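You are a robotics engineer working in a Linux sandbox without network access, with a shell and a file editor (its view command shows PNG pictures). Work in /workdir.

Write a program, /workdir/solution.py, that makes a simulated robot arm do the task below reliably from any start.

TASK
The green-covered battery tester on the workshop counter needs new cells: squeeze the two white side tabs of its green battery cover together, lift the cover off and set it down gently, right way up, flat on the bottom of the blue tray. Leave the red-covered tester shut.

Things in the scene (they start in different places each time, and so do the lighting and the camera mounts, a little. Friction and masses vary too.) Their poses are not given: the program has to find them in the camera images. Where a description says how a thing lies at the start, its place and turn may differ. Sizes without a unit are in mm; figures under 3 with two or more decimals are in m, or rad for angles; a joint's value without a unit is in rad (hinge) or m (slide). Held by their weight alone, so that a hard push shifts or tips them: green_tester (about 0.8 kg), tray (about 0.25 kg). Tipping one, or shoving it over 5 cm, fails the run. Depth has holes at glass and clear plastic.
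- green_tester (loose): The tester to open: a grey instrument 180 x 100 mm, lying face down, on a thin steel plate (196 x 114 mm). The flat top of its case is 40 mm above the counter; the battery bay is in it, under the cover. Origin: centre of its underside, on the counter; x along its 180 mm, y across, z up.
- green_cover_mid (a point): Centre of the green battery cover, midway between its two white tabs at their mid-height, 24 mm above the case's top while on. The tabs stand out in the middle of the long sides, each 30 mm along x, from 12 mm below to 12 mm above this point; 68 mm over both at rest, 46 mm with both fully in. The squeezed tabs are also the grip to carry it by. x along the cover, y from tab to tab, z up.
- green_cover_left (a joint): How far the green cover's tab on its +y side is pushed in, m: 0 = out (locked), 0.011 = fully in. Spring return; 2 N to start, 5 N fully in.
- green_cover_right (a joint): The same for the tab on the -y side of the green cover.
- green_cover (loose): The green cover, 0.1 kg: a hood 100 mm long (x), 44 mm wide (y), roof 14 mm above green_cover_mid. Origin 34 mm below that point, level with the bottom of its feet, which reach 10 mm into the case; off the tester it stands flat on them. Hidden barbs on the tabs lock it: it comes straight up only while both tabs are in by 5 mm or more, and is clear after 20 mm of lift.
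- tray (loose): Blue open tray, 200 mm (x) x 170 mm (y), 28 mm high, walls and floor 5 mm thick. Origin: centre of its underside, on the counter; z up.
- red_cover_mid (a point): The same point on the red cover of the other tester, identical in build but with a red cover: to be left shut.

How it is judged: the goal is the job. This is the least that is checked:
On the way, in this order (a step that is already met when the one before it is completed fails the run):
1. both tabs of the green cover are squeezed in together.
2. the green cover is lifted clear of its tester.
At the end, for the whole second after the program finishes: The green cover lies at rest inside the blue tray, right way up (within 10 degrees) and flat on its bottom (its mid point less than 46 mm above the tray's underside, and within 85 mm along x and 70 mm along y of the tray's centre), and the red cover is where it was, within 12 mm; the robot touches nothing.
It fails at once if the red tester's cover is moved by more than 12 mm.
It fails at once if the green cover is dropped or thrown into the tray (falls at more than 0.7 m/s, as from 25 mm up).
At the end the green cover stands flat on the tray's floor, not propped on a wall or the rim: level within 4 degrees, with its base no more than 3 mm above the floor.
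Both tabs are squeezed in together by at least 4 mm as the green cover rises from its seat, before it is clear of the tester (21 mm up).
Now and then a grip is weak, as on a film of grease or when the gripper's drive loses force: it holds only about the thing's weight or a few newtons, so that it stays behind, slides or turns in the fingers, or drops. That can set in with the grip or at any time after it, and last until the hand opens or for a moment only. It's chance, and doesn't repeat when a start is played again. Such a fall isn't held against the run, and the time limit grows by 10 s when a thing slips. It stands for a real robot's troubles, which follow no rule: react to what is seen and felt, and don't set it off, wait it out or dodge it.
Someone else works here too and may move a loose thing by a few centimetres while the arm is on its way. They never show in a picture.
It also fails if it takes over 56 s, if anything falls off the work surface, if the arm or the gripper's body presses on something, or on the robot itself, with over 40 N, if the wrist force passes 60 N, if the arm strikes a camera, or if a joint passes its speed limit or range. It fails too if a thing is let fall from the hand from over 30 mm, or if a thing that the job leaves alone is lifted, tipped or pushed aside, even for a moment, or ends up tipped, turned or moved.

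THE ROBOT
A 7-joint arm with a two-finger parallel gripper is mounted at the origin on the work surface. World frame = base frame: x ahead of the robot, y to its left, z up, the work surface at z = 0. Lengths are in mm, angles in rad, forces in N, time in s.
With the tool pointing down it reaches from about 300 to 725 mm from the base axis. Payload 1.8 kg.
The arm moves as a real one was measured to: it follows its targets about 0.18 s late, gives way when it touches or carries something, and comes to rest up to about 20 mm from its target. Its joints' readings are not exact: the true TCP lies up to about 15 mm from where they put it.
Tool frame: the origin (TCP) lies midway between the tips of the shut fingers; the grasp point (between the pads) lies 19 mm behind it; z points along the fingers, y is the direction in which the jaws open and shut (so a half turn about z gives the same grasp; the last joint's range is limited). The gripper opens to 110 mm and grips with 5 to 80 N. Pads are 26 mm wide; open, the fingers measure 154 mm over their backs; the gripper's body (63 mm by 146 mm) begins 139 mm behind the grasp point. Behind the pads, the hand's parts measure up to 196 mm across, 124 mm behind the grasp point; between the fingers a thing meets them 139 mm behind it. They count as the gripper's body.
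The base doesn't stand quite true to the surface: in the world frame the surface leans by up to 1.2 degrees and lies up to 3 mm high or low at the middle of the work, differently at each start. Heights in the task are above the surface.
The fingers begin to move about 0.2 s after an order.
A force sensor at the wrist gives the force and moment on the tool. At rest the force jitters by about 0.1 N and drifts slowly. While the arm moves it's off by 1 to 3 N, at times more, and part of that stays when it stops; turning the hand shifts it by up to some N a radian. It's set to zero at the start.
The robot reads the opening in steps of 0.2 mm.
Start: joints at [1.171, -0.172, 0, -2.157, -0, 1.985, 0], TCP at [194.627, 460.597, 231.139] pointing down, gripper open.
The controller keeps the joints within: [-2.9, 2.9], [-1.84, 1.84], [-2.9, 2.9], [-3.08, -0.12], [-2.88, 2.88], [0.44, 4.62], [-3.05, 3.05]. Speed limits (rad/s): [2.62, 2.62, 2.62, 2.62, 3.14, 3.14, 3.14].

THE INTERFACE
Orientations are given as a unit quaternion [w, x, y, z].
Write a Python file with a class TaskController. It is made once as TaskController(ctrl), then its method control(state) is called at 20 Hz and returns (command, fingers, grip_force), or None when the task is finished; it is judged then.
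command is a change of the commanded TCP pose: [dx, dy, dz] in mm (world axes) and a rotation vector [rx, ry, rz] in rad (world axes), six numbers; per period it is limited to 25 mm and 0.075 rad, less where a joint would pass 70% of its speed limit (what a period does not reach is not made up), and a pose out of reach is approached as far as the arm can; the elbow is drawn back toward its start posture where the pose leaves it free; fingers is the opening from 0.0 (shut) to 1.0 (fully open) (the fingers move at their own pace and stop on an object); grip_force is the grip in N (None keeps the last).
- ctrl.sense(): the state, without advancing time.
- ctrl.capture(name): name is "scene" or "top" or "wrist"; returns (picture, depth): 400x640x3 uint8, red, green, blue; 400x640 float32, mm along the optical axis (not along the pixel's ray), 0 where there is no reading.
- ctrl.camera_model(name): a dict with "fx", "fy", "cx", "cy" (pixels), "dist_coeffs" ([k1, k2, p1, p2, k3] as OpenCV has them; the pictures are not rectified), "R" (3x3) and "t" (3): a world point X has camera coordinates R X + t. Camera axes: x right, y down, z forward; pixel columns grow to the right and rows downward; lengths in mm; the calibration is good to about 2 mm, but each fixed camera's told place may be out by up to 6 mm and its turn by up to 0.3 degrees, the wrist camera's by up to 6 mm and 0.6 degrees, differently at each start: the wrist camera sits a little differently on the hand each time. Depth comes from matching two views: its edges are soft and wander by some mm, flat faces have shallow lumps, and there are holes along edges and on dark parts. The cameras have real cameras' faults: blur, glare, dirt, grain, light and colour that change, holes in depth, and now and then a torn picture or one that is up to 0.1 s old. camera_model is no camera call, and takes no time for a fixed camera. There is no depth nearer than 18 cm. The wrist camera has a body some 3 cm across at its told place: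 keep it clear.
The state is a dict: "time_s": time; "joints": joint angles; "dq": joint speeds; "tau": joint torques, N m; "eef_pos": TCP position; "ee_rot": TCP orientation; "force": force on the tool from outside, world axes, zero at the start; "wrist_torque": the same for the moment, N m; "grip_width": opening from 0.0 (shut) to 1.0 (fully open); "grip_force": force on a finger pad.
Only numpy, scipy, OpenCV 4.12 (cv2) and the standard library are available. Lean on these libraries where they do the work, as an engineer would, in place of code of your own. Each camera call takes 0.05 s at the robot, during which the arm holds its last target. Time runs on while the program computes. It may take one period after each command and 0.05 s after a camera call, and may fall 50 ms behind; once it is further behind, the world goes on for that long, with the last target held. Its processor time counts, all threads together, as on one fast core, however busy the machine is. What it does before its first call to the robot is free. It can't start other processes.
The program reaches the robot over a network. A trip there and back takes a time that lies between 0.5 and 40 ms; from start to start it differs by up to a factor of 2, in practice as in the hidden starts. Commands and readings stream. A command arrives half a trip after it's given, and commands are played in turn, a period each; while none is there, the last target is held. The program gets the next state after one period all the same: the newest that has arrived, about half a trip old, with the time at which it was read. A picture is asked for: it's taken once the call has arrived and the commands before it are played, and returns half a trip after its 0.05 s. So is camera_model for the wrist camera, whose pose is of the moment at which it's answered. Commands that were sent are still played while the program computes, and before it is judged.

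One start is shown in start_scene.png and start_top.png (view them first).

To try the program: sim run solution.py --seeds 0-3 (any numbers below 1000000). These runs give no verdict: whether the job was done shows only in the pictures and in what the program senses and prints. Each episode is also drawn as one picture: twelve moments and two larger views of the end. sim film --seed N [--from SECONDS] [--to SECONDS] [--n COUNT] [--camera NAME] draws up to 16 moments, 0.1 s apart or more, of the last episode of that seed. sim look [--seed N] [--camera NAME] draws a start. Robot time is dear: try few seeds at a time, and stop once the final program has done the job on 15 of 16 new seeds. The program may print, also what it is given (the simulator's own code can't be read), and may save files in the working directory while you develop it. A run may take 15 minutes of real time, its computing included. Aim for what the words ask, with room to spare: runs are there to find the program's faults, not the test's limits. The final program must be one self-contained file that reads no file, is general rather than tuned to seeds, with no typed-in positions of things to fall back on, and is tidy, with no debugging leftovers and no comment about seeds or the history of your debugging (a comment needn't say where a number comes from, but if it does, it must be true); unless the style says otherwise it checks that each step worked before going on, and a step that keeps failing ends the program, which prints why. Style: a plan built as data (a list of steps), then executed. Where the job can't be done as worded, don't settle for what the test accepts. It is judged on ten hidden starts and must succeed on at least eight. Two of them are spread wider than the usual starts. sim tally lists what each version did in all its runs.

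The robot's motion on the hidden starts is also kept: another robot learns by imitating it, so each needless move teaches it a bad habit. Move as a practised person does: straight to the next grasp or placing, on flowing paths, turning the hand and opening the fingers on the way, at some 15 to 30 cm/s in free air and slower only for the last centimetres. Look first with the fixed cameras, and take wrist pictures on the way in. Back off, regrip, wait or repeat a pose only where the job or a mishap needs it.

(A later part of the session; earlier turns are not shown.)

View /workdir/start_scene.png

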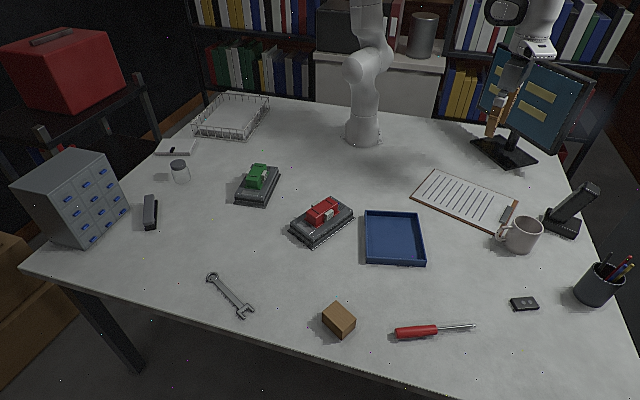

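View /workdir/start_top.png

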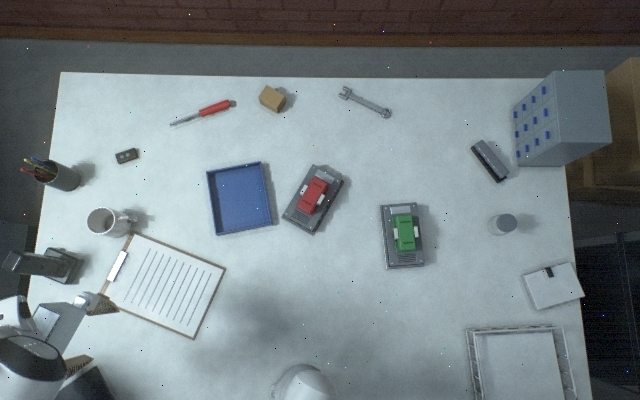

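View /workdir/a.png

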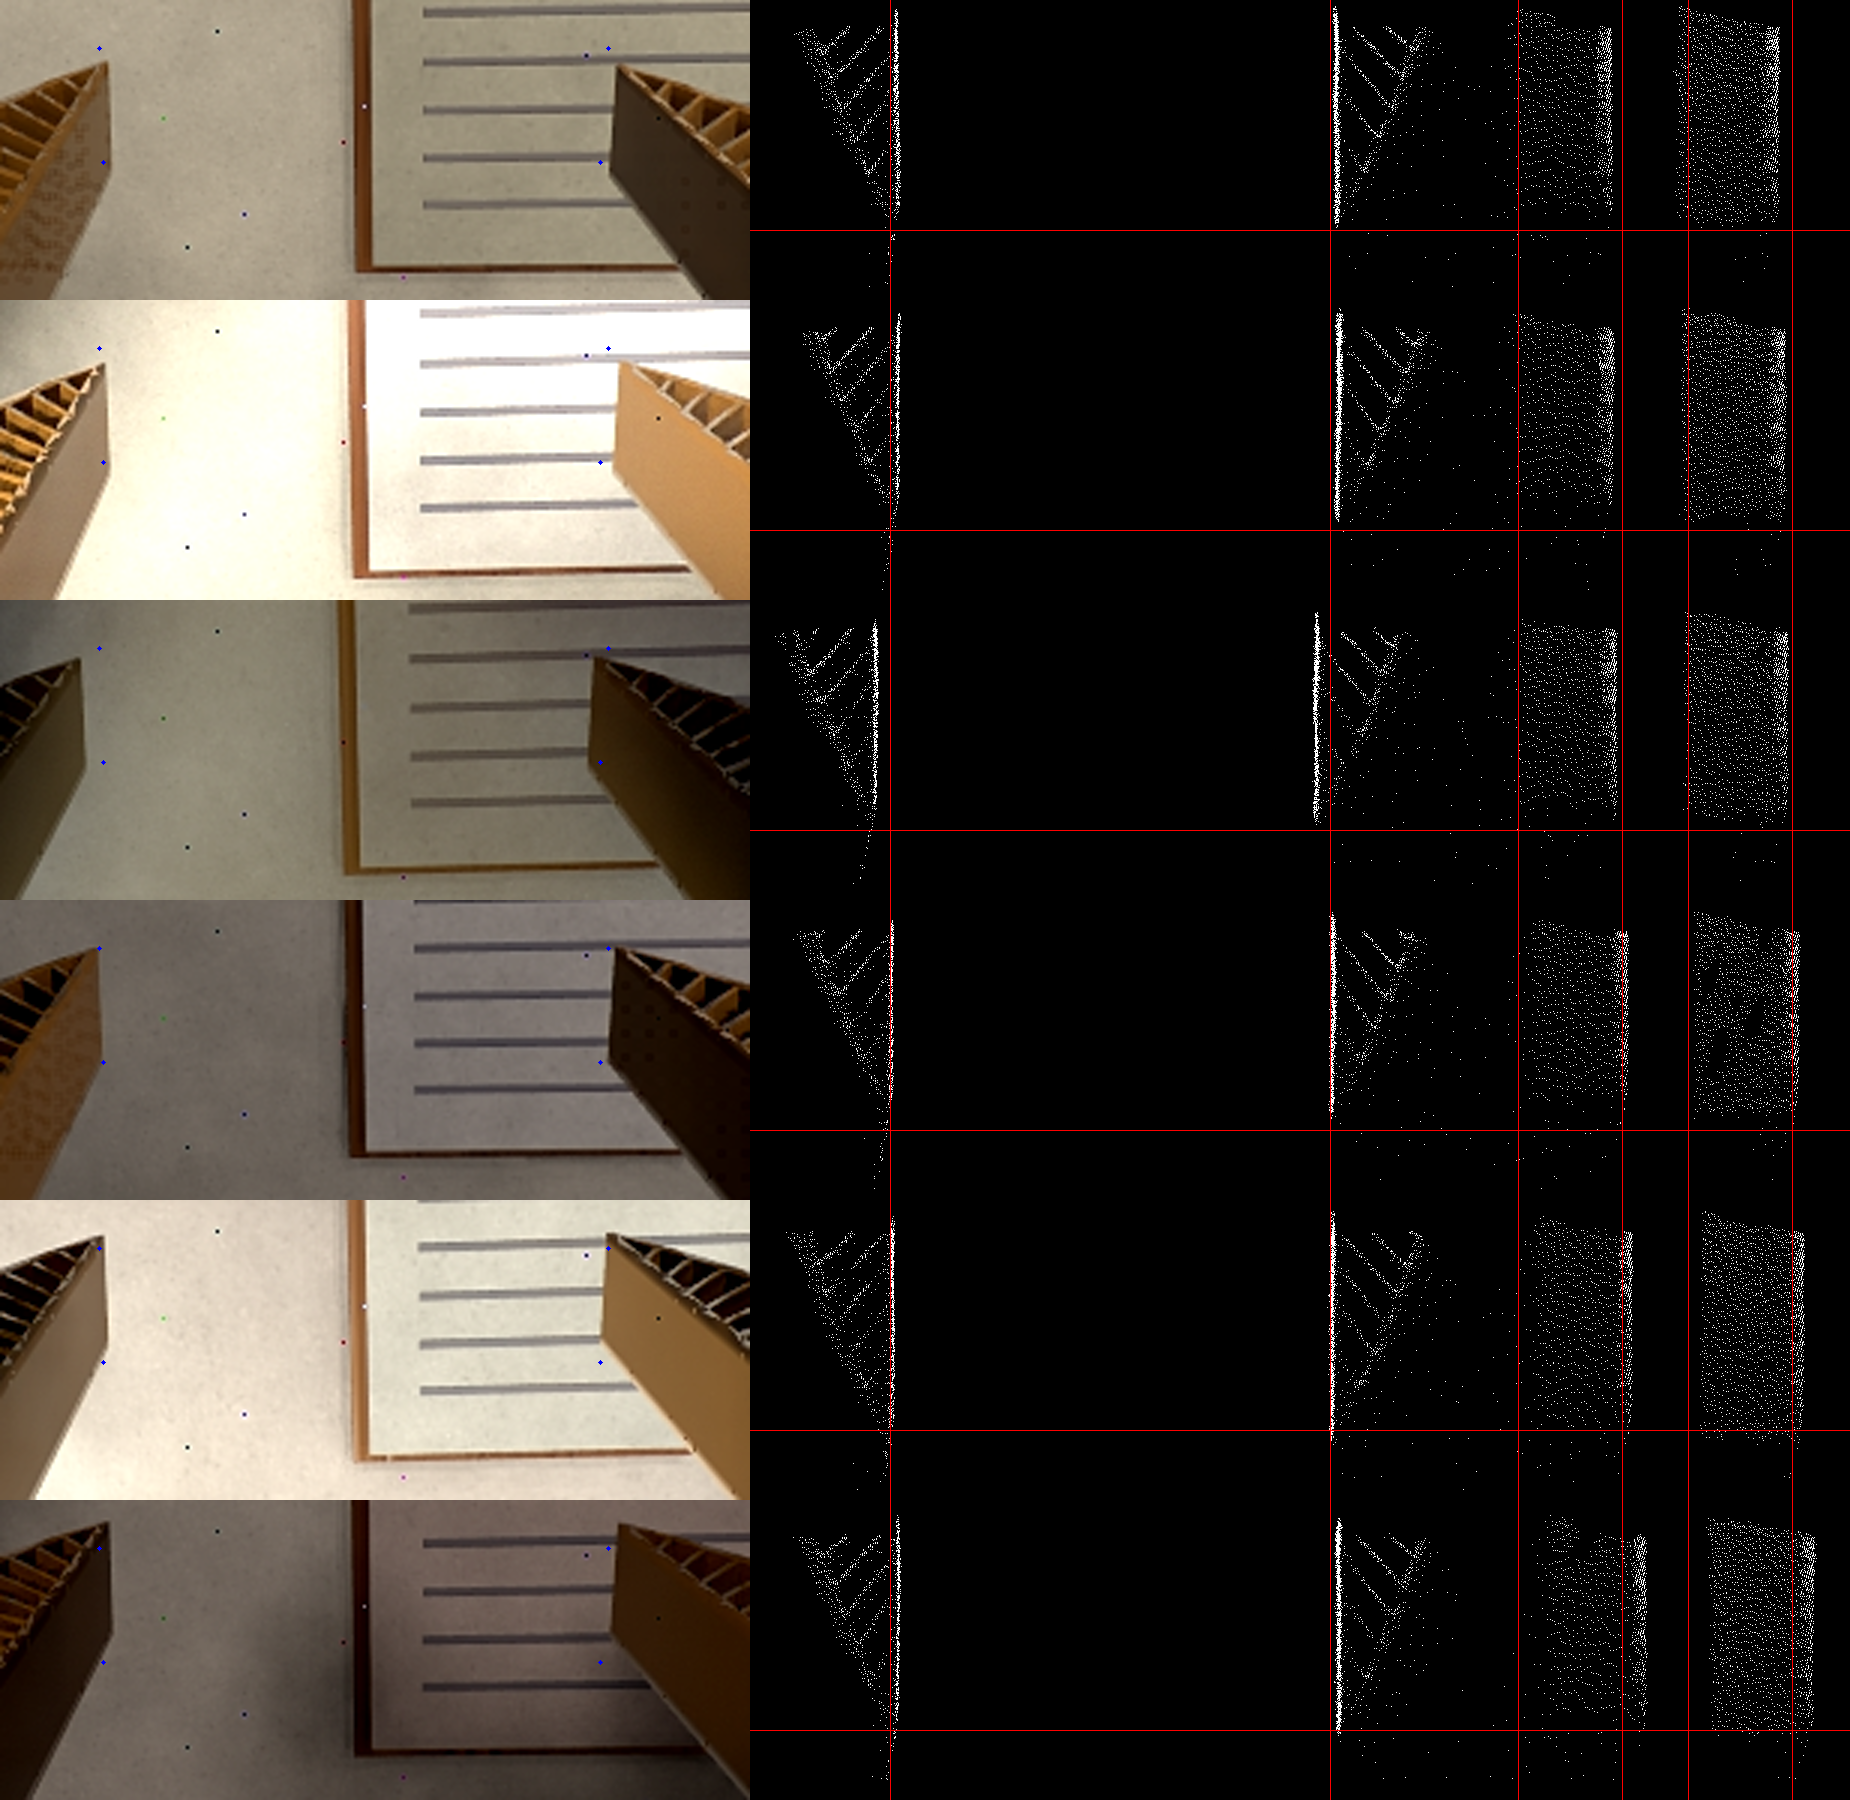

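```bash
cd /workdir; cat > ex.py <<'E'
import pickle, numpy as np, os, cv2
from scipy.spatial.transform import Rotation as Ro
def cloud(dep,m):
    K=np.array([[m['fx'],0,m['cx']],[0,m['fy'],m['cy']],[0,0,1]])
    u,v=np.meshgrid(np.arange(640.),np.arange(400.))
    n=cv2.undistortPoints(np.stack([u,v],-1).reshape(-1,1,2),K,m['dist_coeffs']).reshape(400,640,2)
    P=np.dstack([n,np.ones((400,640))])*dep[...,None]
    return (P-m['t'])@m['R']
def rot(st): return Ro.from_quat(np.roll(st['ee_rot'],-1))
def blob(m):
    m=cv2.morphologyEx(m.astype(np.uint8),cv2.MORPH_OPEN,np.ones((3,3)))
    n,l,s,_=cv2.connectedComponentsWithStats(m); return l==1+np.argmax(s[1:,4])
def rect(P):
    c,s,a=cv2.minAreaRect(P[:,:2].astype(np.float32)); a=np.radians(a+(90 if s[0]<s[1] else 0))
    return np.array(c),(a+np.pi/2)%np.pi-np.pi/2
def down(y): return Ro.from_euler('z',y)*Ro.from_euler('x',np.pi)
class TaskController:
    def __init__(s,c): s.c=c; s.g=s.run(); s.log=[]; s.pics=[]; s.f=1.; s.tag=''
    def control(s,st):
        s.st=st
        r=next(s.g,None)
        s.log.append(dict(st,cp=s.p.copy(),cr=s.r.as_quat(),f=s.f,tag=s.tag))
        if r is None: pickle.dump((s.log,s.pics),open('data/e_%d.pkl'%len([f for f in os.listdir('data') if f[0]=='e']),'wb'))
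        return r
    def pic(s,n='wrist'):
        a=s.c.sense(); im,d=s.c.capture(n); b=s.c.sense(); m=s.c.camera_model(n); c=s.c.sense()
        print(n,s.st['time_s'],a['time_s'],b['time_s'],c['time_s'])
        s.pics.append((n,im,d,m,b)); return im.astype(float),d,m
    def move(s,p,r,T,hold=0,tag=''):
        s.tag=tag
        p0=s.p.copy();r0=s.r;w=(r*r0.inv()).as_rotvec();n=int(T*20)
        for i in range(1,n+1+int(hold*20)):
            u=min(i/n,1);u=u*u*(3-2*u)
            q=p0+(p-p0)*u;rr=Ro.from_rotvec(w*u)*r0
            cmd=np.r_[q-s.p,(rr*s.r.inv()).as_rotvec()];s.p=q;s.r=rr
            yield cmd,s.f,25
    def fix(s,p,r,n=2):
        for i in range(n):
            yield from s.move(s.p+p-s.st['eef_pos'],r*rot(s.st).inv()*s.r,.3,.5,'fix')
    def run(s):
        s.p=s.st['eef_pos'].copy();s.r=rot(s.st)
        im,d,m=s.pic('top');P=cloud(d,m);R,G,B=im.transpose(2,0,1);ok=(d>0)&(P[...,0]>300)&(P[...,0]<750)&(abs(P[...,1])<450)
        c,y=rect(P[blob(ok&(G>1.2*R)&(G>1.15*B)&(P[...,2]>55))]); t,ty=rect(P[blob(ok&(B>1.3*R)&(B>1.15*G))])
        s.pic()
        yield from s.move(np.r_[c,200],down(y),2.5,1,'go'); s.pic()
        yield from s.move(np.r_[c,140],down(y),.8,.7,'d'); 
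        yield from s.fix(np.r_[c,140],down(y))
        im,d,m=s.pic();s.pic('top');s.pic('scene');P=cloud(d,m);R,G,B=im.transpose(2,0,1)
        Q=P[blob((d>0)&(G>1.2*R)&(G>1.15*B))];z=np.median(Q[:,2]);c2,y2=rect(Q[abs(Q[:,2]-z)<4]);print(c,y,c2,y2,z);c,y=c2,y2
        yield from s.fix(np.r_[c,z+20],down(y));s.pic()
        yield from s.move(s.p+[0,0,-44],s.r,1,.5,'d2')
        yield from s.fix(np.r_[c,z-27],down(y),1);s.pic()
        s.f=0; yield from s.move(s.p,s.r,1.5,0,'close');s.pic()
        yield from s.move(s.p+[0,0,80],s.r,1.5,.5,'lift');s.pic()
        yield from s.move(np.r_[t,s.p[2]],down(ty),2,.5,'carry');s.pic();s.pic('top');s.pic('scene')
        s.tag='place';f0=s.st['force'][2]
        for i in range(150):
            dz=-4 if s.st['eef_pos'][2]>z-27 else -1.
            s.p=s.p+[0,0,dz]; yield np.r_[0,0,dz,0,0,0],0,25
            if s.st['force'][2]-f0>7: break
        yield from s.move(s.p,s.r,.5,0,'hold');s.pic()
        s.f=.82;yield from s.move(s.p,s.r,1,0,'open')
        yield from s.move(s.p+[0,0,100],s.r,1,.5,'up');s.pic()
E
sim run ex.py --seeds 0-1; cat > lg.py <<'E'
import pickle,sys,numpy as np
from scipy.spatial.transform import Rotation as Ro
np.set_printoptions(precision=1,suppress=True,linewidth=200,floatmode='fixed')
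log,pics=pickle.load(open(sys.argv[1],'rb'))
for l in log[::int(sys.argv[2])]:
    r=Ro.from_quat(np.roll(l['ee_rot'],-1))
    print('%.2f'%l['time_s'],l['tag'],l['cp'],l['eef_pos']-l['cp'],np.degrees((r*Ro.from_quat(l['cr']).inv()).as_rotvec()),'F',l['force'],'%.1f %.1f'%(l['grip_width']*110,l['grip_force']))
E
python3 lg.py data/e_0.pkl 2; ls pics
```

```text
seed 0: ran (23.28 s, 0.05 s of it while the program computed)
  peaks (forces smoothed over 0.04 s; joint_speed as a share of its limit): {'wrist_N': 4.16, 'joint_speed': 0.2}
  printed:
    top 0.0 0.0 0.0583 0.0583
    wrist 0.0 0.0583 0.1083 0.1167
    wrist 3.6167 3.6167 3.675 3.6833
    wrist 6.7833 6.7833 6.8417 6.85
    top 6.7833 6.85 6.9 6.9
    scene 6.7833 6.9 6.9583 6.9583
    [553.63555908 -22.01614761] -0.3264790485616853 [556.91766357 -29.31323242] -0.3823725414138872 86.87808872745217
    wrist 8.6083 8.6083 8.6667 8.675
    wrist 10.975 10.975 11.0333 11.0417
    wrist 12.5417 12.5417 12.6 12.6083
    wrist 14.6083 14.6083 14.6667 14.675
    wrist 17.175 17.175 17.2333 17.2417
    top 17.175 17.2417 17.2917 17.2917
    scene 17.175 17.2917 17.35 17.35
    wrist 19.35 19.35 19.4083 19.4167
    wrist 21.9167 21.9167 21.975 21.9833
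seed 1: ran (24.02 s)
  peaks (forces smoothed over 0.04 s; joint_speed as a share of its limit): {'wrist_N': 7.56, 'joint_speed': 0.39}
  printed:
    top 0.0 0.0 0.0583 0.0583
    wrist 0.0 0.0583 0.1083 0.1167
    wrist 3.6167 3.6167 3.675 3.6833
    wrist 6.7833 6.7833 6.8417 6.85
    top 6.7833 6.85 6.9083 6.9083
    scene 6.7833 6.9083 6.9583 6.9583
    [ 588.22253418 -265.20635986] 0.3738928367659933 [ 586.63964844 -283.3458252 ] 0.35644929807354253 83.0166195384198
    wrist 8.5583 8.5583 8.6167 8.6167
    wrist 10.9167 10.9167 10.975 10.9833
    wrist 12.4833 12.4833 12.5417 12.55
    wrist 14.55 14.55 14.6083 14.6167
    wrist 17.1167 17.1167 17.175 17.1833
    top 17.1167 17.1833 17.2417 17.2417
    scene 17.1167 17.2417 17.2917 17.2917
    wrist 20.0917 20.0917 20.1583 20.1583
    wrist 22.6583 22.6583 22.7167 22.7167
seed 0 drawn, picture: /workdir/pics/film_8_0.png
seed 1 drawn, picture: /workdir/pics/film_8_1.png
2 run
0.00 go [194.9 459.6 229.6] [-0.4  0.6  0.0] [-0.0  0.0  0.1] F [0.0 0.0 0.0] 110.0 0.0
0.22 go [198.2 455.2 229.3] [-3.7  5.0  0.3] [0.0 0.0 0.9] F [-0.1  0.1 -0.0] 110.0 0.0
0.32 go [204.5 446.7 228.8] [-10.0  13.4   0.8] [-0.0  0.0  2.4] F [-0.4  0.1  0.2] 110.0 0.0
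0.42 go [213.6 434.5 228.1] [-17.6  24.4   0.9] [-0.1  0.1  4.3] F [-1.2  0.4  0.2] 110.0 0.0
0.52 go [225.2 418.9 227.1] [-24.4  35.8  -0.1] [-0.2  0.3  6.3] F [-0.7  1.0 -0.3] 110.0 0.0
0.62 go [238.9 400.4 226.0] [-29.5  45.7  -1.5] [-0.5  0.5  7.9] F [-1.3  1.3 -0.5] 110.0 0.0
0.72 go [254.7 379.3 224.7] [-33.7  53.6  -2.2] [-0.6  0.9  9.2] F [-1.3  0.2 -0.2] 110.0 0.0
0.82 go [272.0 356.0 223.2] [-37.2  59.8  -1.7] [-0.6  1.1 10.3] F [-1.8  0.5  0.3] 110.0 0.0
0.92 go [290.8 330.8 221.7] [-39.7  64.2  -0.5] [-0.6  1.2 11.2] F [-0.5  0.0 -1.4] 110.0 0.0
1.02 go [310.6 304.2 220.1] [-41.8  67.1   0.8] [-0.6  1.3 11.9] F [ 1.1  0.7 -0.2] 110.0 0.0
1.12 go [331.3 276.4 218.3] [-43.8  68.8   1.8] [-0.5  1.3 12.5] F [-0.8  1.0  0.1] 110.0 0.0
1.22 go [352.5 247.9 216.6] [-45.4  70.0   2.4] [-0.5  1.3 13.0] F [ 1.2  0.7 -1.0] 110.0 0.0
1.32 go [374.0 219.1 214.8] [-46.6  70.4   2.6] [-0.3  1.2 13.3] F [-1.3 -0.1 -0.7] 110.0 0.0
1.42 go [395.5 190.2 213.0] [-47.5  70.1   2.6] [-0.2  1.2 13.4] F [-0.3 -0.1 -1.3] 110.0 0.0
1.52 go [416.8 161.7 211.3] [-48.0  69.2   2.6] [-0.0  1.1 13.4] F [ 1.4  1.2 -0.8] 110.0 0.0
1.62 go [437.5 133.9 209.6] [-49.2  67.5   3.4] [ 0.3  0.9 13.3] F [0.3 0.9 0.7] 110.0 0.0
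1.72 go [457.3 107.3 207.9] [-51.4  65.0   3.9] [ 0.7  0.6 13.0] F [1.2 1.1 0.1] 110.0 0.0
1.82 go [476.0  82.1 206.4] [-53.7  61.9   3.3] [ 1.1  0.3 12.5] F [-0.1 -0.3 -1.0] 110.0 0.0
1.92 go [493.4  58.8 205.0] [-53.9  57.9   2.9] [ 1.2  0.1 11.9] F [ 1.3 -0.8  0.5] 110.0 0.0
2.02 go [509.1  37.7 203.7] [-51.5  52.3   2.7] [ 0.9 -0.1 11.2] F [ 0.6 -1.0  0.2] 110.0 0.0
2.12 go [522.9  19.2 202.5] [-47.6  45.2   2.5] [ 0.4 -0.3 10.4] F [-0.0 -1.2  1.0] 110.0 0.0
2.22 go [534.5   3.7 201.6] [-43.1  38.4   1.9] [ 0.1 -0.3  9.3] F [-0.4 -1.7  0.4] 110.0 0.0
2.32 go [543.6  -8.5 200.8] [-37.8  31.6   1.1] [-0.0 -0.2  8.0] F [0.3 0.3 1.3] 110.0 0.0
2.42 go [549.9 -17.0 200.3] [-31.2  23.9   0.0] [-0.1 -0.2  6.6] F [ 1.1 -0.8 -0.2] 110.0 0.0
2.52 go [553.2 -21.4 200.0] [-23.4  15.1  -1.2] [-0.2 -0.2  4.9] F [ 0.3 -1.4 -0.4] 110.0 0.0
2.62 go [553.6 -22.0 200.0] [-15.0   5.5  -2.5] [-0.3 -0.2  3.2] F [ 0.9 -1.2 -0.4] 110.0 0.0
2.72 go [553.6 -22.0 200.0] [-9.0 -1.3 -3.6] [-0.4 -0.3  2.1] F [ 1.2 -0.4 -0.8] 110.0 0.0
2.82 go [553.6 -22.0 200.0] [-6.0 -4.3 -4.2] [-0.5 -0.3  1.6] F [ 1.0 -1.1 -0.3] 110.0 0.0
2.92 go [553.6 -22.0 200.0] [-4.8 -4.1 -4.3] [-0.6 -0.3  1.4] F [ 0.9 -0.6 -0.3] 110.0 0.0
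3.02 go [553.6 -22.0 200.0] [-4.4 -2.8 -4.0] [-0.6 -0.3  1.4] F [ 0.2 -1.0  0.3] 110.0 0.0
3.12 go [553.6 -22.0 200.0] [-4.2 -2.0 -3.8] [-0.6 -0.3  1.4] F [ 0.7 -0.5 -0.2] 110.0 0.0
3.22 go [553.6 -22.0 200.0] [-4.2 -1.8 -3.8] [-0.6 -0.4  1.4] F [ 0.6 -0.6 -0.0] 110.0 0.0
3.32 go [553.6 -22.0 200.0] [-4.2 -2.0 -3.7] [-0.6 -0.4  1.4] F [ 0.6 -0.8 -0.2] 110.0 0.0
3.42 go [553.6 -22.0 200.0] [-4.2 -2.3 -3.7] [-0.6 -0.4  1.4] F [ 0.5 -0.6 -0.1] 110.0 0.0
3.52 go [553.6 -22.0 200.0] [-4.2 -2.4 -3.7] [-0.6 -0.4  1.3] F [ 0.3 -0.6 -0.2] 110.0 0.0
3.62 d [553.6 -22.0 199.3] [-4.2 -2.4 -3.0] [-0.6 -0.4  1.3] F [ 0.3 -0.5 -0.1] 110.0 0.0
3.78 d [553.6 -22.0 194.5] [-4.2 -2.3  1.8] [-0.6 -0.4  1.4] F [ 0.4 -0.8 -0.2] 110.0 0.0
3.88 d [553.6 -22.0 186.1] [-4.2 -2.3 10.2] [-0.6 -0.4  1.4] F [ 0.5 -0.6  0.1] 110.0 0.0
3.98 d [553.6 -22.0 175.6] [-4.5 -2.4 19.5] [-0.6 -0.2  1.3] F [ 0.2 -0.5  0.7] 110.0 0.0
4.08 d [553.6 -22.0 164.4] [-4.8 -2.5 26.9] [-0.7  0.1  1.3] F [ 0.4 -1.1  0.7] 110.0 0.0
4.18 d [553.6 -22.0 153.9] [-3.6 -2.6 29.8] [-0.7  0.1  1.2] F [ 0.8 -1.5  0.6] 110.0 0.0
4.28 d [553.6 -22.0 145.5] [-2.5 -2.7 27.2] [-0.8  0.2  1.1] F [ 0.6 -0.6  0.2] 110.0 0.0
4.38 d [553.6 -22.0 140.7] [-2.2 -2.7 19.6] [-0.8  0.3  1.0] F [-0.4  0.0 -0.4] 110.0 0.0
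4.48 d [553.6 -22.0 140.0] [-2.4 -2.8  9.2] [-0.9  0.4  1.0] F [ 0.4 -0.2 -1.1] 110.0 0.0
4.58 d [553.6 -22.0 140.0] [-2.8 -2.9  1.4] [-0.9  0.6  0.9] F [ 0.7 -0.6 -1.1] 110.0 0.0
4.68 d [553.6 -22.0 140.0] [-3.1 -3.0 -2.0] [-0.9  0.7  0.9] F [ 0.2 -1.0 -0.4] 110.0 0.0
4.78 d [553.6 -22.0 140.0] [-2.9 -3.0 -2.2] [-0.9  0.7  0.9] F [ 0.5 -0.6 -0.3] 110.0 0.0
4.88 d [553.6 -22.0 140.0] [-2.8 -3.0 -2.2] [-0.9  0.7  0.9] F [ 0.4 -0.6 -0.1] 110.0 0.0
4.98 d [553.6 -22.0 140.0] [-2.7 -2.9 -2.3] [-0.9  0.6  0.9] F [ 0.6 -0.5 -0.0] 110.0 0.0
5.08 d [553.6 -22.0 140.0] [-2.7 -2.8 -2.3] [-0.8  0.6  0.9] F [ 0.5 -0.6 -0.1] 110.0 0.0
5.18 fix [553.8 -21.8 140.2] [-2.9 -2.9 -2.5] [-0.9  0.7  1.0] F [ 0.5 -0.6 -0.2] 110.0 0.0
5.28 fix [555.0 -20.7 141.2] [-4.0 -3.9 -3.6] [-1.2  1.0  1.4] F [ 0.5 -0.6 -0.1] 110.0 0.0
5.38 fix [556.1 -19.5 142.2] [-4.9 -4.9 -4.5] [-1.5  1.2  1.8] F [ 0.5 -0.4  0.0] 110.0 0.0
5.48 fix [556.3 -19.3 142.3] [-4.1 -4.4 -4.5] [-1.3  1.1  1.7] F [ 0.4 -0.8 -0.0] 110.0 0.0
5.58 fix [556.3 -19.3 142.3] [-2.8 -3.6 -4.2] [-1.0  0.8  1.4] F [ 0.4 -0.6  0.1] 110.0 0.0
5.68 fix [556.3 -19.3 142.3] [-2.2 -3.5 -4.1] [-0.9  0.7  1.3] F [ 0.7 -0.5  0.3] 110.0 0.0
5.78 fix [556.3 -19.3 142.3] [-2.1 -3.5 -4.1] [-0.9  0.7  1.3] F [ 0.5 -0.7 -0.0] 110.0 0.0
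5.88 fix [556.3 -19.3 142.3] [-2.1 -3.4 -4.2] [-0.9  0.7  1.3] F [ 0.5 -0.7  0.1] 110.0 0.0
5.98 fix [556.3 -19.3 142.5] [-2.0 -3.3 -4.3] [-0.9  0.7  1.3] F [ 0.4 -0.6  0.1] 110.0 0.0
6.08 fix [556.0 -19.0 143.3] [-1.7 -3.4 -5.1] [-0.9  0.8  1.5] F [ 0.5 -0.4 -0.2] 110.0 0.0
6.18 fix [555.7 -18.8 144.0] [-1.5 -3.5 -5.9] [-0.9  0.8  1.6] F [ 0.4 -0.6  0.0] 110.0 0.0
6.28 fix [555.7 -18.8 144.2] [-1.4 -3.5 -6.1] [-0.8  0.8  1.6] F [ 0.1 -0.6 -0.2] 110.0 0.0
6.38 fix [555.7 -18.8 144.2] [-1.4 -3.3 -6.1] [-0.8  0.8  1.5] F [ 0.5 -0.6 -0.2] 110.0 0.0
6.48 fix [555.7 -18.8 144.2] [-1.3 -3.1 -6.0] [-0.8  0.8  1.4] F [ 0.4 -0.5  0.0] 110.0 0.0
6.58 fix [555.7 -18.8 144.2] [-1.3 -2.9 -5.9] [-0.8  0.8  1.4] F [ 0.5 -0.6  0.1] 110.0 0.0
6.68 fix [555.7 -18.8 144.2] [-1.3 -2.9 -5.8] [-0.8  0.8  1.4] F [ 0.7 -0.6 -0.1] 110.0 0.0
6.78 fix [555.9 -19.3 141.8] [-1.5 -2.3 -3.5] [-0.7  0.8  1.6] F [ 0.4 -0.4  0.0] 110.0 0.0
7.11 fix [556.9 -22.6 128.4] [-2.5  1.1  9.9] [-0.7  0.8  3.0] F [ 0.3 -0.4 -0.1] 110.0 0.0
7.21 fix [558.0 -25.9 115.0] [-3.1  4.1 23.1] [-0.6  0.8  4.1] F [ 0.5 -0.2  0.7] 110.0 0.0
7.31 fix [558.2 -26.5 112.7] [-2.4  3.0 22.0] [-0.6  0.4  3.4] F [ 0.7 -0.2  1.2] 110.0 0.0
7.41 fix [558.2 -26.5 112.7] [-2.3 -0.1 13.2] [-0.7  0.2  2.3] F [-0.0 -0.1  0.5] 110.0 0.0
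7.51 fix [558.2 -26.5 112.7] [-3.3 -2.7  3.8] [-0.8  0.4  1.7] F [ 0.1 -0.6 -1.0] 110.0 0.0
7.61 fix [558.2 -26.5 112.7] [-3.8 -3.8 -1.4] [-0.8  0.6  1.5] F [ 0.7 -0.8 -0.9] 110.0 0.0
7.71 fix [558.2 -26.5 112.7] [-3.8 -3.5 -2.6] [-0.8  0.7  1.4] F [ 0.3 -0.5 -0.2] 110.0 0.0
7.81 fix [558.4 -26.5 112.5] [-3.7 -3.0 -2.3] [-0.8  0.6  1.4] F [ 0.7 -0.5  0.1] 110.0 0.0
7.91 fix [559.3 -26.4 111.1] [-4.5 -2.6 -0.9] [-0.8  0.5  1.4] F [ 0.6 -0.4  0.1] 110.0 0.0
8.01 fix [560.3 -26.4 109.7] [-5.4 -2.5  0.5] [-0.8  0.4  1.4] F [ 0.4 -0.6  0.0] 110.0 0.0
8.11 fix [560.4 -26.4 109.4] [-5.6 -2.5  0.8] [-0.8  0.4  1.4] F [ 0.7 -0.6 -0.0] 110.0 0.0
8.21 fix [560.4 -26.4 109.4] [-5.6 -2.6  0.7] [-0.8  0.4  1.4] F [ 0.5 -0.5  0.2] 110.0 0.0
8.31 fix [560.4 -26.4 109.4] [-5.7 -2.5  0.6] [-0.8  0.4  1.4] F [ 0.5 -0.7  0.1] 110.0 0.0
8.41 fix [560.4 -26.4 109.4] [-5.7 -2.5  0.6] [-0.7  0.4  1.4] F [ 0.4 -0.7  0.1] 110.0 0.0
8.51 fix [560.4 -26.4 109.4] [-5.7 -2.4  0.5] [-0.7  0.4  1.4] F [ 0.5 -0.5 -0.0] 110.0 0.0
8.61 d2 [560.4 -26.4 109.1] [-5.7 -2.3  0.8] [-0.7  0.5  1.4] F [ 0.4 -0.7  0.0] 110.0 0.0
8.78 d2 [560.4 -26.4 106.7] [-5.7 -2.2  3.2] [-0.7  0.5  1.4] F [ 0.8 -0.7 -0.0] 110.0 0.0
8.88 d2 [560.4 -26.4 102.5] [-5.6 -2.2  7.3] [-0.7  0.4  1.4] F [ 0.4 -0.8 -0.0] 110.0 0.0
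8.97 d2 [560.4 -26.4  97.0] [-5.2 -2.2 11.9] [-0.7  0.4  1.4] F [ 0.4 -1.1  0.6] 110.0 0.0
9.07 d2 [560.4 -26.4  90.7] [-4.3 -2.3 15.9] [-0.7  0.4  1.4] F [ 0.3 -0.9  0.6] 110.0 0.0
9.18 d2 [560.4 -26.4  84.1] [-3.4 -2.4 18.1] [-0.7  0.3  1.4] F [ 0.5 -0.8  0.4] 110.0 0.0
9.28 d2 [560.4 -26.4  77.8] [-2.8 -2.5 18.3] [-0.8  0.3  1.4] F [ 0.6 -0.6  0.6] 110.0 0.0
9.38 d2 [560.4 -26.4  72.3] [-2.7 -2.7 16.6] [-0.8  0.4  1.4] F [ 0.5 -0.7  0.2] 110.0 0.0
9.47 d2 [560.4 -26.4  68.1] [-2.8 -2.8 13.6] [-0.8  0.4  1.4] F [ 0.6 -0.9  0.3] 110.0 0.0
9.57 d2 [560.4 -26.4  65.7] [-2.9 -2.8  9.5] [-0.8  0.5  1.4] F [ 0.8 -0.7 -0.4] 110.0 0.0
9.68 d2 [560.4 -26.4  65.4] [-3.0 -2.8  4.6] [-0.8  0.5  1.4] F [ 0.7 -1.1  0.2] 110.0 0.0
9.78 d2 [560.4 -26.4  65.4] [-3.0 -2.8  1.2] [-0.8  0.6  1.4] F [ 0.4 -0.6 -0.3] 110.0 0.0
9.88 d2 [560.4 -26.4  65.4] [-3.0 -2.8 -0.2] [-0.8  0.6  1.4] F [ 0.5 -0.5 -0.2] 110.0 0.0
9.97 d2 [560.4 -26.4  65.4] [-2.9 -2.7 -0.2] [-0.8  0.6  1.4] F [ 0.3 -0.6  0.1] 110.0 0.0
10.07 d2 [560.4 -26.4  65.4] [-2.8 -2.7 -0.2] [-0.8  0.6  1.4] F [ 0.3 -0.7  0.3] 110.0 0.0
10.18 fix [560.4 -26.4  65.0] [-2.7 -2.6  0.2] [-0.8  0.6  1.4] F [ 0.6 -0.7  0.2] 110.0 0.0
10.28 fix [560.1 -26.5  62.8] [-2.4 -2.5  2.4] [-0.8  0.5  1.3] F [ 0.5 -0.8  0.3] 110.0 0.0
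10.38 fix [559.8 -26.6  60.5] [-2.1 -2.3  4.7] [-0.8  0.5  1.3] F [ 0.6 -0.7  0.3] 110.0 0.0
10.47 fix [559.7 -26.6  60.1] [-2.0 -2.3  4.8] [-0.8  0.4  1.3] F [ 0.7 -0.7  0.4] 110.0 0.0
10.57 fix [559.7 -26.6  60.1] [-2.3 -2.4  3.5] [-0.7  0.4  1.3] F [ 0.3 -0.8  0.4] 110.0 0.0
10.68 fix [559.7 -26.6  60.1] [-2.7 -2.4  2.1] [-0.7  0.5  1.3] F [ 0.6 -0.7  0.3] 110.0 0.0
10.78 fix [559.7 -26.6  60.1] [-2.8 -2.4  1.3] [-0.7  0.5  1.3] F [ 0.4 -0.7  0.1] 110.0 0.0
10.88 fix [559.7 -26.6  60.1] [-2.9 -2.4  1.0] [-0.7  0.5  1.3] F [ 0.5 -0.6  0.1] 110.0 0.0
10.97 close [559.7 -26.6  60.1] [-2.8 -2.3  1.1] [-0.7  0.5  1.3] F [ 0.5 -0.8  0.2] 110.0 0.0
11.14 close [559.7 -26.6  60.1] [-2.8 -2.2  1.1] [-0.7  0.5  1.3] F [ 0.3 -0.7  0.2] 110.0 0.0
11.24 close [559.7 -26.6  60.1] [-2.8 -2.2  1.0] [-0.7  0.5  1.3] F [ 0.5 -0.6 -0.1] 110.0 0.0
11.34 close [559.7 -26.6  60.1] [-2.8 -2.2  1.0] [-0.7  0.5  1.3] F [ 0.5 -0.5 -0.0] 87.1 0.0
11.44 close [559.7 -26.6  60.1] [-2.3 -1.4  1.1] [-0.6  0.4  1.3] F [ 0.6 -0.5  0.1] 47.8 4.9
11.54 close [559.7 -26.6  60.1] [-1.8 -0.4  1.3] [-0.6  0.4  1.3] F [ 0.4 -0.3  0.9] 43.3 25.0
11.64 close [559.7 -26.6  60.1] [-1.8 -0.7  1.3] [-0.6  0.4  1.3] F [ 0.3 -0.4  1.4] 43.3 25.0
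11.74 close [559.7 -26.6  60.1] [-1.8 -0.8  1.3] [-0.6  0.4  1.3] F [ 0.5 -0.3  1.2] 43.3 25.0
11.84 close [559.7 -26.6  60.1] [-1.8 -0.8  1.3] [-0.6  0.4  1.3] F [ 0.4 -0.4  1.3] 43.3 25.0
11.94 close [559.7 -26.6  60.1] [-1.8 -0.8  1.3] [-0.6  0.4  1.3] F [ 0.5 -0.0  1.3] 43.3 25.0
12.04 close [559.7 -26.6  60.1] [-1.8 -0.8  1.3] [-0.6  0.4  1.3] F [ 0.5 -0.3  1.5] 43.3 25.0
12.14 close [559.7 -26.6  60.1] [-1.8 -0.8  1.3] [-0.5  0.4  1.3] F [ 0.5 -0.2  1.4] 43.3 25.0
12.24 close [559.7 -26.6  60.1] [-1.8 -0.8  1.3] [-0.5  0.4  1.3] F [ 0.4 -0.3  1.5] 43.3 25.0
12.34 close [559.7 -26.6  60.1] [-1.8 -0.8  1.3] [-0.5  0.4  1.3] F [ 0.5 -0.4  1.6] 43.3 25.0
12.44 close [559.7 -26.6  60.1] [-1.8 -0.8  1.3] [-0.5  0.4  1.3] F [ 0.3 -0.1  1.8] 43.3 25.0
12.54 lift [559.7 -26.6  60.4] [-1.8 -0.9  1.0] [-0.5  0.4  1.2] F [ 0.4 -0.4  1.7] 43.3 25.0
12.71 lift [559.7 -26.6  62.3] [-1.8 -0.9 -1.0] [-0.5  0.4  1.2] F [ 0.5 -0.3  1.9] 43.3 25.0
12.81 lift [559.7 -26.6  66.0] [-1.8 -0.9 -4.6] [-0.5  0.4  1.2] F [ 0.6 -0.0  2.0] 43.3 25.0
12.91 lift [559.7 -26.6  71.1] [-1.8 -0.9 -9.8] [-0.5  0.4  1.2] F [ 0.4 -0.4  2.0] 43.3 25.0
13.01 lift [559.7 -26.6  77.4] [ -1.7  -0.9 -15.9] [-0.5  0.3  1.2] F [ 0.7 -0.6 -0.2] 43.3 25.0
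13.11 lift [559.7 -26.6  84.5] [ -1.5  -1.0 -22.6] [-0.5  0.3  1.2] F [ 0.6 -0.3 -1.6] 43.3 25.0
13.21 lift [559.7 -26.6  92.1] [ -0.8  -1.2 -28.1] [-0.5  0.1  1.2] F [-0.1 -0.5 -1.6] 43.3 25.0
13.31 lift [559.7 -26.6 100.1] [ -0.9  -0.9 -31.6] [-0.5  0.0  1.2] F [ 0.2 -0.5 -2.0] 43.3 25.0
13.41 lift [559.7 -26.6 108.0] [ -0.5  -0.7 -32.3] [-0.5 -0.1  1.2] F [ 0.8 -0.4 -1.7] 43.3 25.0
13.51 lift [559.7 -26.6 115.7] [  0.3  -0.7 -30.9] [-0.4 -0.2  1.2] F [ 0.4 -0.1 -1.3] 43.3 25.0
13.61 lift [559.7 -26.6 122.8] [  0.8  -0.8 -28.7] [-0.4 -0.3  1.2] F [ 0.4 -0.4 -1.4] 43.3 25.0
13.71 lift [559.7 -26.6 129.1] [  0.9  -0.8 -26.2] [-0.4 -0.4  1.2] F [ 0.1 -0.7 -1.0] 43.3 25.0
13.81 lift [559.7 -26.6 134.2] [  0.9  -0.6 -23.6] [-0.4 -0.4  1.2] F [-0.1 -1.0 -0.7] 43.3 25.0
13.91 lift [559.7 -26.6 137.9] [  0.9  -0.5 -20.7] [-0.3 -0.4  1.2] F [ 0.2 -1.0 -0.7] 43.3 25.0
14.01 lift [559.7 -26.6 139.8] [  0.9  -0.4 -17.2] [-0.3 -0.4  1.2] F [ 0.3 -0.6 -0.5] 43.3 25.0
14.11 lift [559.7 -26.6 140.1] [  1.0  -0.3 -13.2] [-0.3 -0.5  1.2] F [ 0.5 -0.5 -0.4] 43.3 25.0
14.21 lift [559.7 -26.6 140.1] [  1.1  -0.3 -10.5] [-0.3 -0.5  1.2] F [ 0.7 -0.6 -0.6] 43.3 25.0
14.31 lift [559.7 -26.6 140.1] [ 1.1 -0.3 -9.5] [-0.3 -0.5  1.2] F [ 0.5 -0.6 -0.9] 43.3 25.0
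14.41 lift [559.7 -26.6 140.1] [ 1.1 -0.3 -9.5] [-0.3 -0.5  1.2] F [ 0.4 -0.6 -1.0] 43.3 25.0
14.51 lift [559.7 -26.6 140.1] [ 1.0 -0.3 -9.5] [-0.3 -0.5  1.2] F [ 0.5 -0.5 -1.1] 43.3 25.0
14.61 carry [559.6 -26.1 140.1] [ 1.0 -0.8 -9.5] [-0.3 -0.5  1.2] F [ 0.4 -0.7 -1.1] 43.3 25.0
14.78 carry [559.0 -22.3 140.1] [ 1.7 -4.6 -9.5] [-0.3 -0.5  1.2] F [ 0.5 -0.7 -1.2] 43.3 25.0
14.88 carry [557.8 -15.0 140.1] [  2.8 -11.6  -9.5] [-0.2 -0.5  1.1] F [ 0.5 -1.1 -1.3] 43.3 25.0
14.97 carry [556.1  -4.6 140.1] [  4.5 -20.0  -9.6] [-0.2 -0.5  0.9] F [ 0.2 -1.0 -1.2] 43.3 25.0
15.07 carry [554.0   8.4 140.1] [  6.6 -28.1  -9.6] [-0.1 -0.5  0.7] F [ 0.2 -1.0 -0.7] 43.3 25.0
15.18 carry [551.5  23.6 140.1] [  9.0 -34.9  -9.7] [ 0.0 -0.4  0.6] F [ 0.5 -0.9 -0.9] 43.3 25.0
15.28 carry [548.8  40.7 140.1] [ 11.4 -39.8  -9.4] [ 0.2 -0.4  0.5] F [ 0.8 -1.3 -1.5] 43.3 25.0
15.38 carry [545.7  59.2 140.1] [ 13.8 -42.6  -8.8] [ 0.3 -0.4  0.4] F [ 1.2 -1.7 -0.8] 43.3 25.0
15.47 carry [542.6  78.7 140.1] [ 15.5 -43.8  -8.3] [ 0.4 -0.4  0.4] F [ 0.8 -1.0 -0.9] 43.3 25.0
15.57 carry [539.3  98.9 140.1] [ 16.3 -44.1  -7.9] [ 0.6 -0.4  0.3] F [ 0.3 -1.6 -0.6] 43.3 25.0
15.68 carry [536.0 119.2 140.1] [ 16.2 -43.6  -7.8] [ 0.7 -0.3  0.3] F [ 1.8 -0.9 -1.3] 43.3 25.0
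15.78 carry [532.7 139.3 140.1] [ 15.6 -42.6  -7.7] [ 0.9 -0.3  0.3] F [ 1.0 -0.2 -1.1] 43.3 25.0
15.88 carry [529.5 158.8 140.1] [ 14.5 -40.9  -7.7] [ 1.0 -0.3  0.3] F [ 1.2 -0.6 -1.3] 43.3 25.0
15.97 carry [526.5 177.3 140.1] [ 12.5 -38.5  -7.6] [ 1.1 -0.2  0.3] F [ 0.6  0.1 -1.5] 43.3 25.0
16.07 carry [523.8 194.4 140.1] [  9.9 -35.9  -7.6] [ 1.1 -0.2  0.3] F [ 1.2 -0.7 -0.7] 43.3 25.0
16.18 carry [521.3 209.7 140.1] [  6.6 -32.9  -7.5] [ 1.1 -0.3  0.3] F [ 0.3 -0.3 -0.8] 43.3 25.0
16.27 carry [519.2 222.7 140.1] [  3.2 -29.4  -7.2] [ 1.1 -0.3  0.4] F [ 0.6 -0.9 -1.6] 43.3 25.0
16.38 carry [517.5 233.0 140.1] [  0.0 -25.0  -6.1] [ 1.0 -0.4  0.5] F [-0.3 -1.1 -1.4] 43.3 25.0
16.48 carry [516.3 240.3 140.1] [ -2.2 -19.4  -4.7] [ 1.0 -0.4  0.6] F [-0.0 -0.1 -1.0] 43.3 25.0
16.57 carry [515.7 244.2 140.1] [ -3.8 -12.5  -4.0] [ 1.0 -0.5  0.7] F [-0.1 -0.2 -1.0] 43.3 25.0
16.68 carry [515.6 244.7 140.1] [-4.9 -4.8 -3.9] [ 1.0 -0.4  0.8] F [ 0.1  0.4 -0.6] 43.3 25.0
16.77 carry [515.6 244.7 140.1] [-5.4  0.4 -4.4] [ 1.0 -0.4  0.9] F [ 0.1  0.1 -0.9] 43.3 25.0
16.88 carry [515.6 244.7 140.1] [-5.4  2.6 -5.0] [ 1.0 -0.3  0.9] F [ 0.6 -0.2 -1.0] 43.3 25.0
16.98 carry [515.6 244.7 140.1] [-5.1  2.8 -5.4] [ 1.0 -0.3  0.9] F [ 0.4 -0.6 -1.1] 43.3 25.0
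17.07 carry [515.6 244.7 140.1] [-4.7  2.2 -5.4] [ 1.0 -0.3  0.8] F [ 0.6 -0.6 -1.0] 43.3 25.0
17.18 place [515.6 244.7 136.1] [-4.3  1.6 -1.3] [ 0.9 -0.3  0.8] F [ 0.5 -0.6 -1.0] 43.3 25.0
17.45 place [515.6 244.7 128.1] [-4.2  1.5  6.7] [ 0.9 -0.3  0.8] F [ 0.3 -0.6 -0.9] 43.3 25.0
17.55 place [515.6 244.7 120.1] [-4.6  1.4 13.6] [ 0.9 -0.2  0.8] F [ 0.5 -0.3 -1.1] 43.3 25.0
17.65 place [515.6 244.7 112.1] [-5.8  0.8 17.8] [0.7 0.1 0.8] F [ 0.6 -0.1 -1.0] 43.3 25.0
17.75 place [515.6 244.7 104.1] [-6.9  0.4 19.3] [0.6 0.6 0.8] F [ 0.1 -0.7 -0.9] 43.3 25.0
17.85 place [515.6 244.7  96.1] [-6.1  0.9 19.5] [0.5 0.8 0.8] F [ 0.9 -0.1 -1.3] 43.3 25.0
17.95 place [515.6 244.7  88.1] [-4.9  1.4 18.8] [0.5 0.8 0.8] F [ 0.4  0.6 -0.4] 43.3 25.0
18.05 place [515.6 244.7  80.1] [-4.3  1.7 17.9] [0.5 0.9 0.8] F [ 0.3 -0.6 -1.0] 43.3 25.0
18.15 place [515.6 244.7  72.1] [-4.1  1.8 17.3] [0.5 0.9 0.8] F [-0.0 -0.6 -1.5] 43.3 25.0
18.25 place [515.6 244.7  64.1] [-4.2  1.8 17.3] [0.5 0.9 0.8] F [-0.2 -1.1 -1.5] 43.3 25.0
18.35 place [515.6 244.7  56.1] [-4.2  1.8 17.5] [0.5 0.9 0.8] F [ 0.7 -0.6 -0.7] 43.3 25.0
18.45 place [515.6 244.7  48.1] [-4.2  1.8 17.8] [0.5 0.9 0.8] F [ 0.0 -0.5 -1.0] 43.3 25.0
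18.55 place [515.6 244.7  43.1] [-4.3  1.8 15.0] [0.5 0.9 0.8] F [-0.0 -0.4 -0.6] 43.3 25.0
18.65 place [515.6 244.7  41.1] [-4.3  1.7  9.1] [0.5 0.9 0.8] F [ 0.2 -0.2 -1.9] 43.3 25.0
18.75 place [515.6 244.7  39.1] [-4.5  1.6  4.2] [0.5 1.0 0.8] F [ 0.5 -0.8 -1.2] 43.3 25.0
18.85 hold [515.6 244.7  38.1] [-4.5  1.7  1.1] [0.5 1.0 0.8] F [-1.4 -1.3  6.3] 43.3 25.0
18.95 hold [515.6 244.7  38.1] [-3.3  2.2  1.5] [0.5 0.8 0.8] F [ 0.1 -0.6  1.6] 43.3 25.0
19.05 hold [515.6 244.7  38.1] [-3.1  2.2  1.6] [0.5 0.7 0.8] F [ 0.1 -0.9  1.7] 43.3 25.0
19.15 hold [515.6 244.7  38.1] [-3.0  2.2  1.5] [0.5 0.7 0.8] F [ 0.1 -0.7  1.7] 43.3 25.0
19.25 hold [515.6 244.7  38.1] [-3.0  2.2  1.5] [0.4 0.7 0.8] F [-0.1 -0.5  1.7] 43.3 25.0
19.35 open [515.6 244.7  38.1] [-2.9  2.2  1.5] [0.4 0.7 0.9] F [-0.1 -0.5  1.5] 43.3 25.0
19.52 open [515.6 244.7  38.1] [-2.7  2.2  1.5] [0.4 0.6 0.9] F [-0.0 -0.5  1.8] 43.3 25.0
19.62 open [515.6 244.7  38.1] [-2.7  2.1  1.5] [0.3 0.6 0.9] F [ 0.1 -0.3  1.7] 43.3 25.0
19.72 open [515.6 244.7  38.1] [-2.6  1.9  1.4] [0.3 0.6 0.9] F [ 0.3 -0.4  0.0] 66.2 1.8
19.82 open [515.6 244.7  38.1] [-2.5  1.4  1.2] [0.3 0.6 0.8] F [ 0.3 -0.7  0.2] 87.1 0.0
19.92 open [515.6 244.7  38.1] [-2.3  1.0  1.2] [0.2 0.6 0.8] F [ 0.5 -0.7  0.1] 89.8 0.0
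20.02 open [515.6 244.7  38.1] [-2.2  0.8  1.2] [0.2 0.6 0.8] F [ 0.5 -0.5  0.0] 90.1 0.0
20.12 open [515.6 244.7  38.1] [-2.1  0.7  1.2] [0.2 0.6 0.8] F [ 0.4 -0.5  0.3] 90.1 0.0
20.22 open [515.6 244.7  38.1] [-2.1  0.6  1.2] [0.1 0.6 0.8] F [ 0.4 -0.5  0.2] 90.1 0.0
20.32 open [515.6 244.7  38.1] [-2.1  0.6  1.1] [0.1 0.6 0.8] F [ 0.5 -0.5  0.2] 90.1 0.0
20.42 up [515.6 244.7  38.8] [-2.1  0.5  0.4] [0.1 0.5 0.8] F [ 0.5 -0.5  0.2] 90.1 0.0
20.52 up [515.6 244.7  44.2] [-2.0  0.4 -5.0] [0.1 0.5 0.8] F [ 0.4 -0.6  0.2] 90.1 0.0
20.62 up [515.6 244.7  53.7] [ -2.0   0.3 -14.5] [0.1 0.5 0.8] F [ 0.6 -0.5  0.0] 90.1 0.0
20.72 up [515.6 244.7  66.3] [ -1.9   0.3 -26.9] [0.0 0.5 0.8] F [ 0.5 -0.6 -0.5] 90.1 0.0
20.82 up [515.6 244.7  80.6] [ -0.7   0.8 -38.7] [0.1 0.3 0.8] F [ 0.1 -0.7 -1.2] 90.1 0.0
20.92 up [515.6 244.7  95.6] [  1.0   1.4 -46.2] [ 0.2 -0.1  0.8] F [ 0.0 -0.9 -1.7] 90.1 0.0
21.02 up [515.6 244.7 109.9] [  1.8   1.4 -47.9] [ 0.2 -0.2  0.9] F [ 0.2 -0.4 -0.6] 90.1 0.0
21.12 up [515.6 244.7 122.5] [  2.3   1.3 -44.2] [ 0.1 -0.3  0.9] F [ 1.5 -0.1 -0.3] 90.1 0.0
21.22 up [515.6 244.7 132.0] [  2.7   1.0 -36.7] [ 0.1 -0.4  0.9] F [ 1.7 -1.2  0.8] 90.1 0.0
21.32 up [515.6 244.7 137.4] [  2.8   0.7 -26.5] [ 0.1 -0.5  0.9] F [ 0.2 -0.1  0.3] 90.1 0.0
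21.42 up [515.6 244.7 138.1] [  2.8   0.4 -15.1] [ 0.1 -0.7  0.9] F [0.5 0.1 1.3] 90.1 0.0
21.52 up [515.6 244.7 138.1] [ 2.7  0.3 -7.4] [ 0.1 -0.8  0.9] F [ 0.1 -0.7  1.0] 90.1 0.0
21.62 up [515.6 244.7 138.1] [ 2.7  0.2 -4.6] [ 0.1 -0.8  0.9] F [ 0.5 -0.4  0.6] 90.1 0.0
21.72 up [515.6 244.7 138.1] [ 2.5  0.0 -4.6] [ 0.1 -0.8  0.9] F [ 0.7 -0.5  0.3] 90.1 0.0
21.82 up [515.6 244.7 138.1] [ 2.4 -0.1 -4.6] [ 0.0 -0.8  0.8] F [ 0.8 -0.4 -0.1] 90.1 0.0
21.92 up [515.6 244.7 138.1] [ 2.4 -0.2 -4.6] [ 0.0 -0.8  0.8] F [ 0.5 -0.4  0.2] 90.1 0.0
film_8_0.png
film_8_1.png
```

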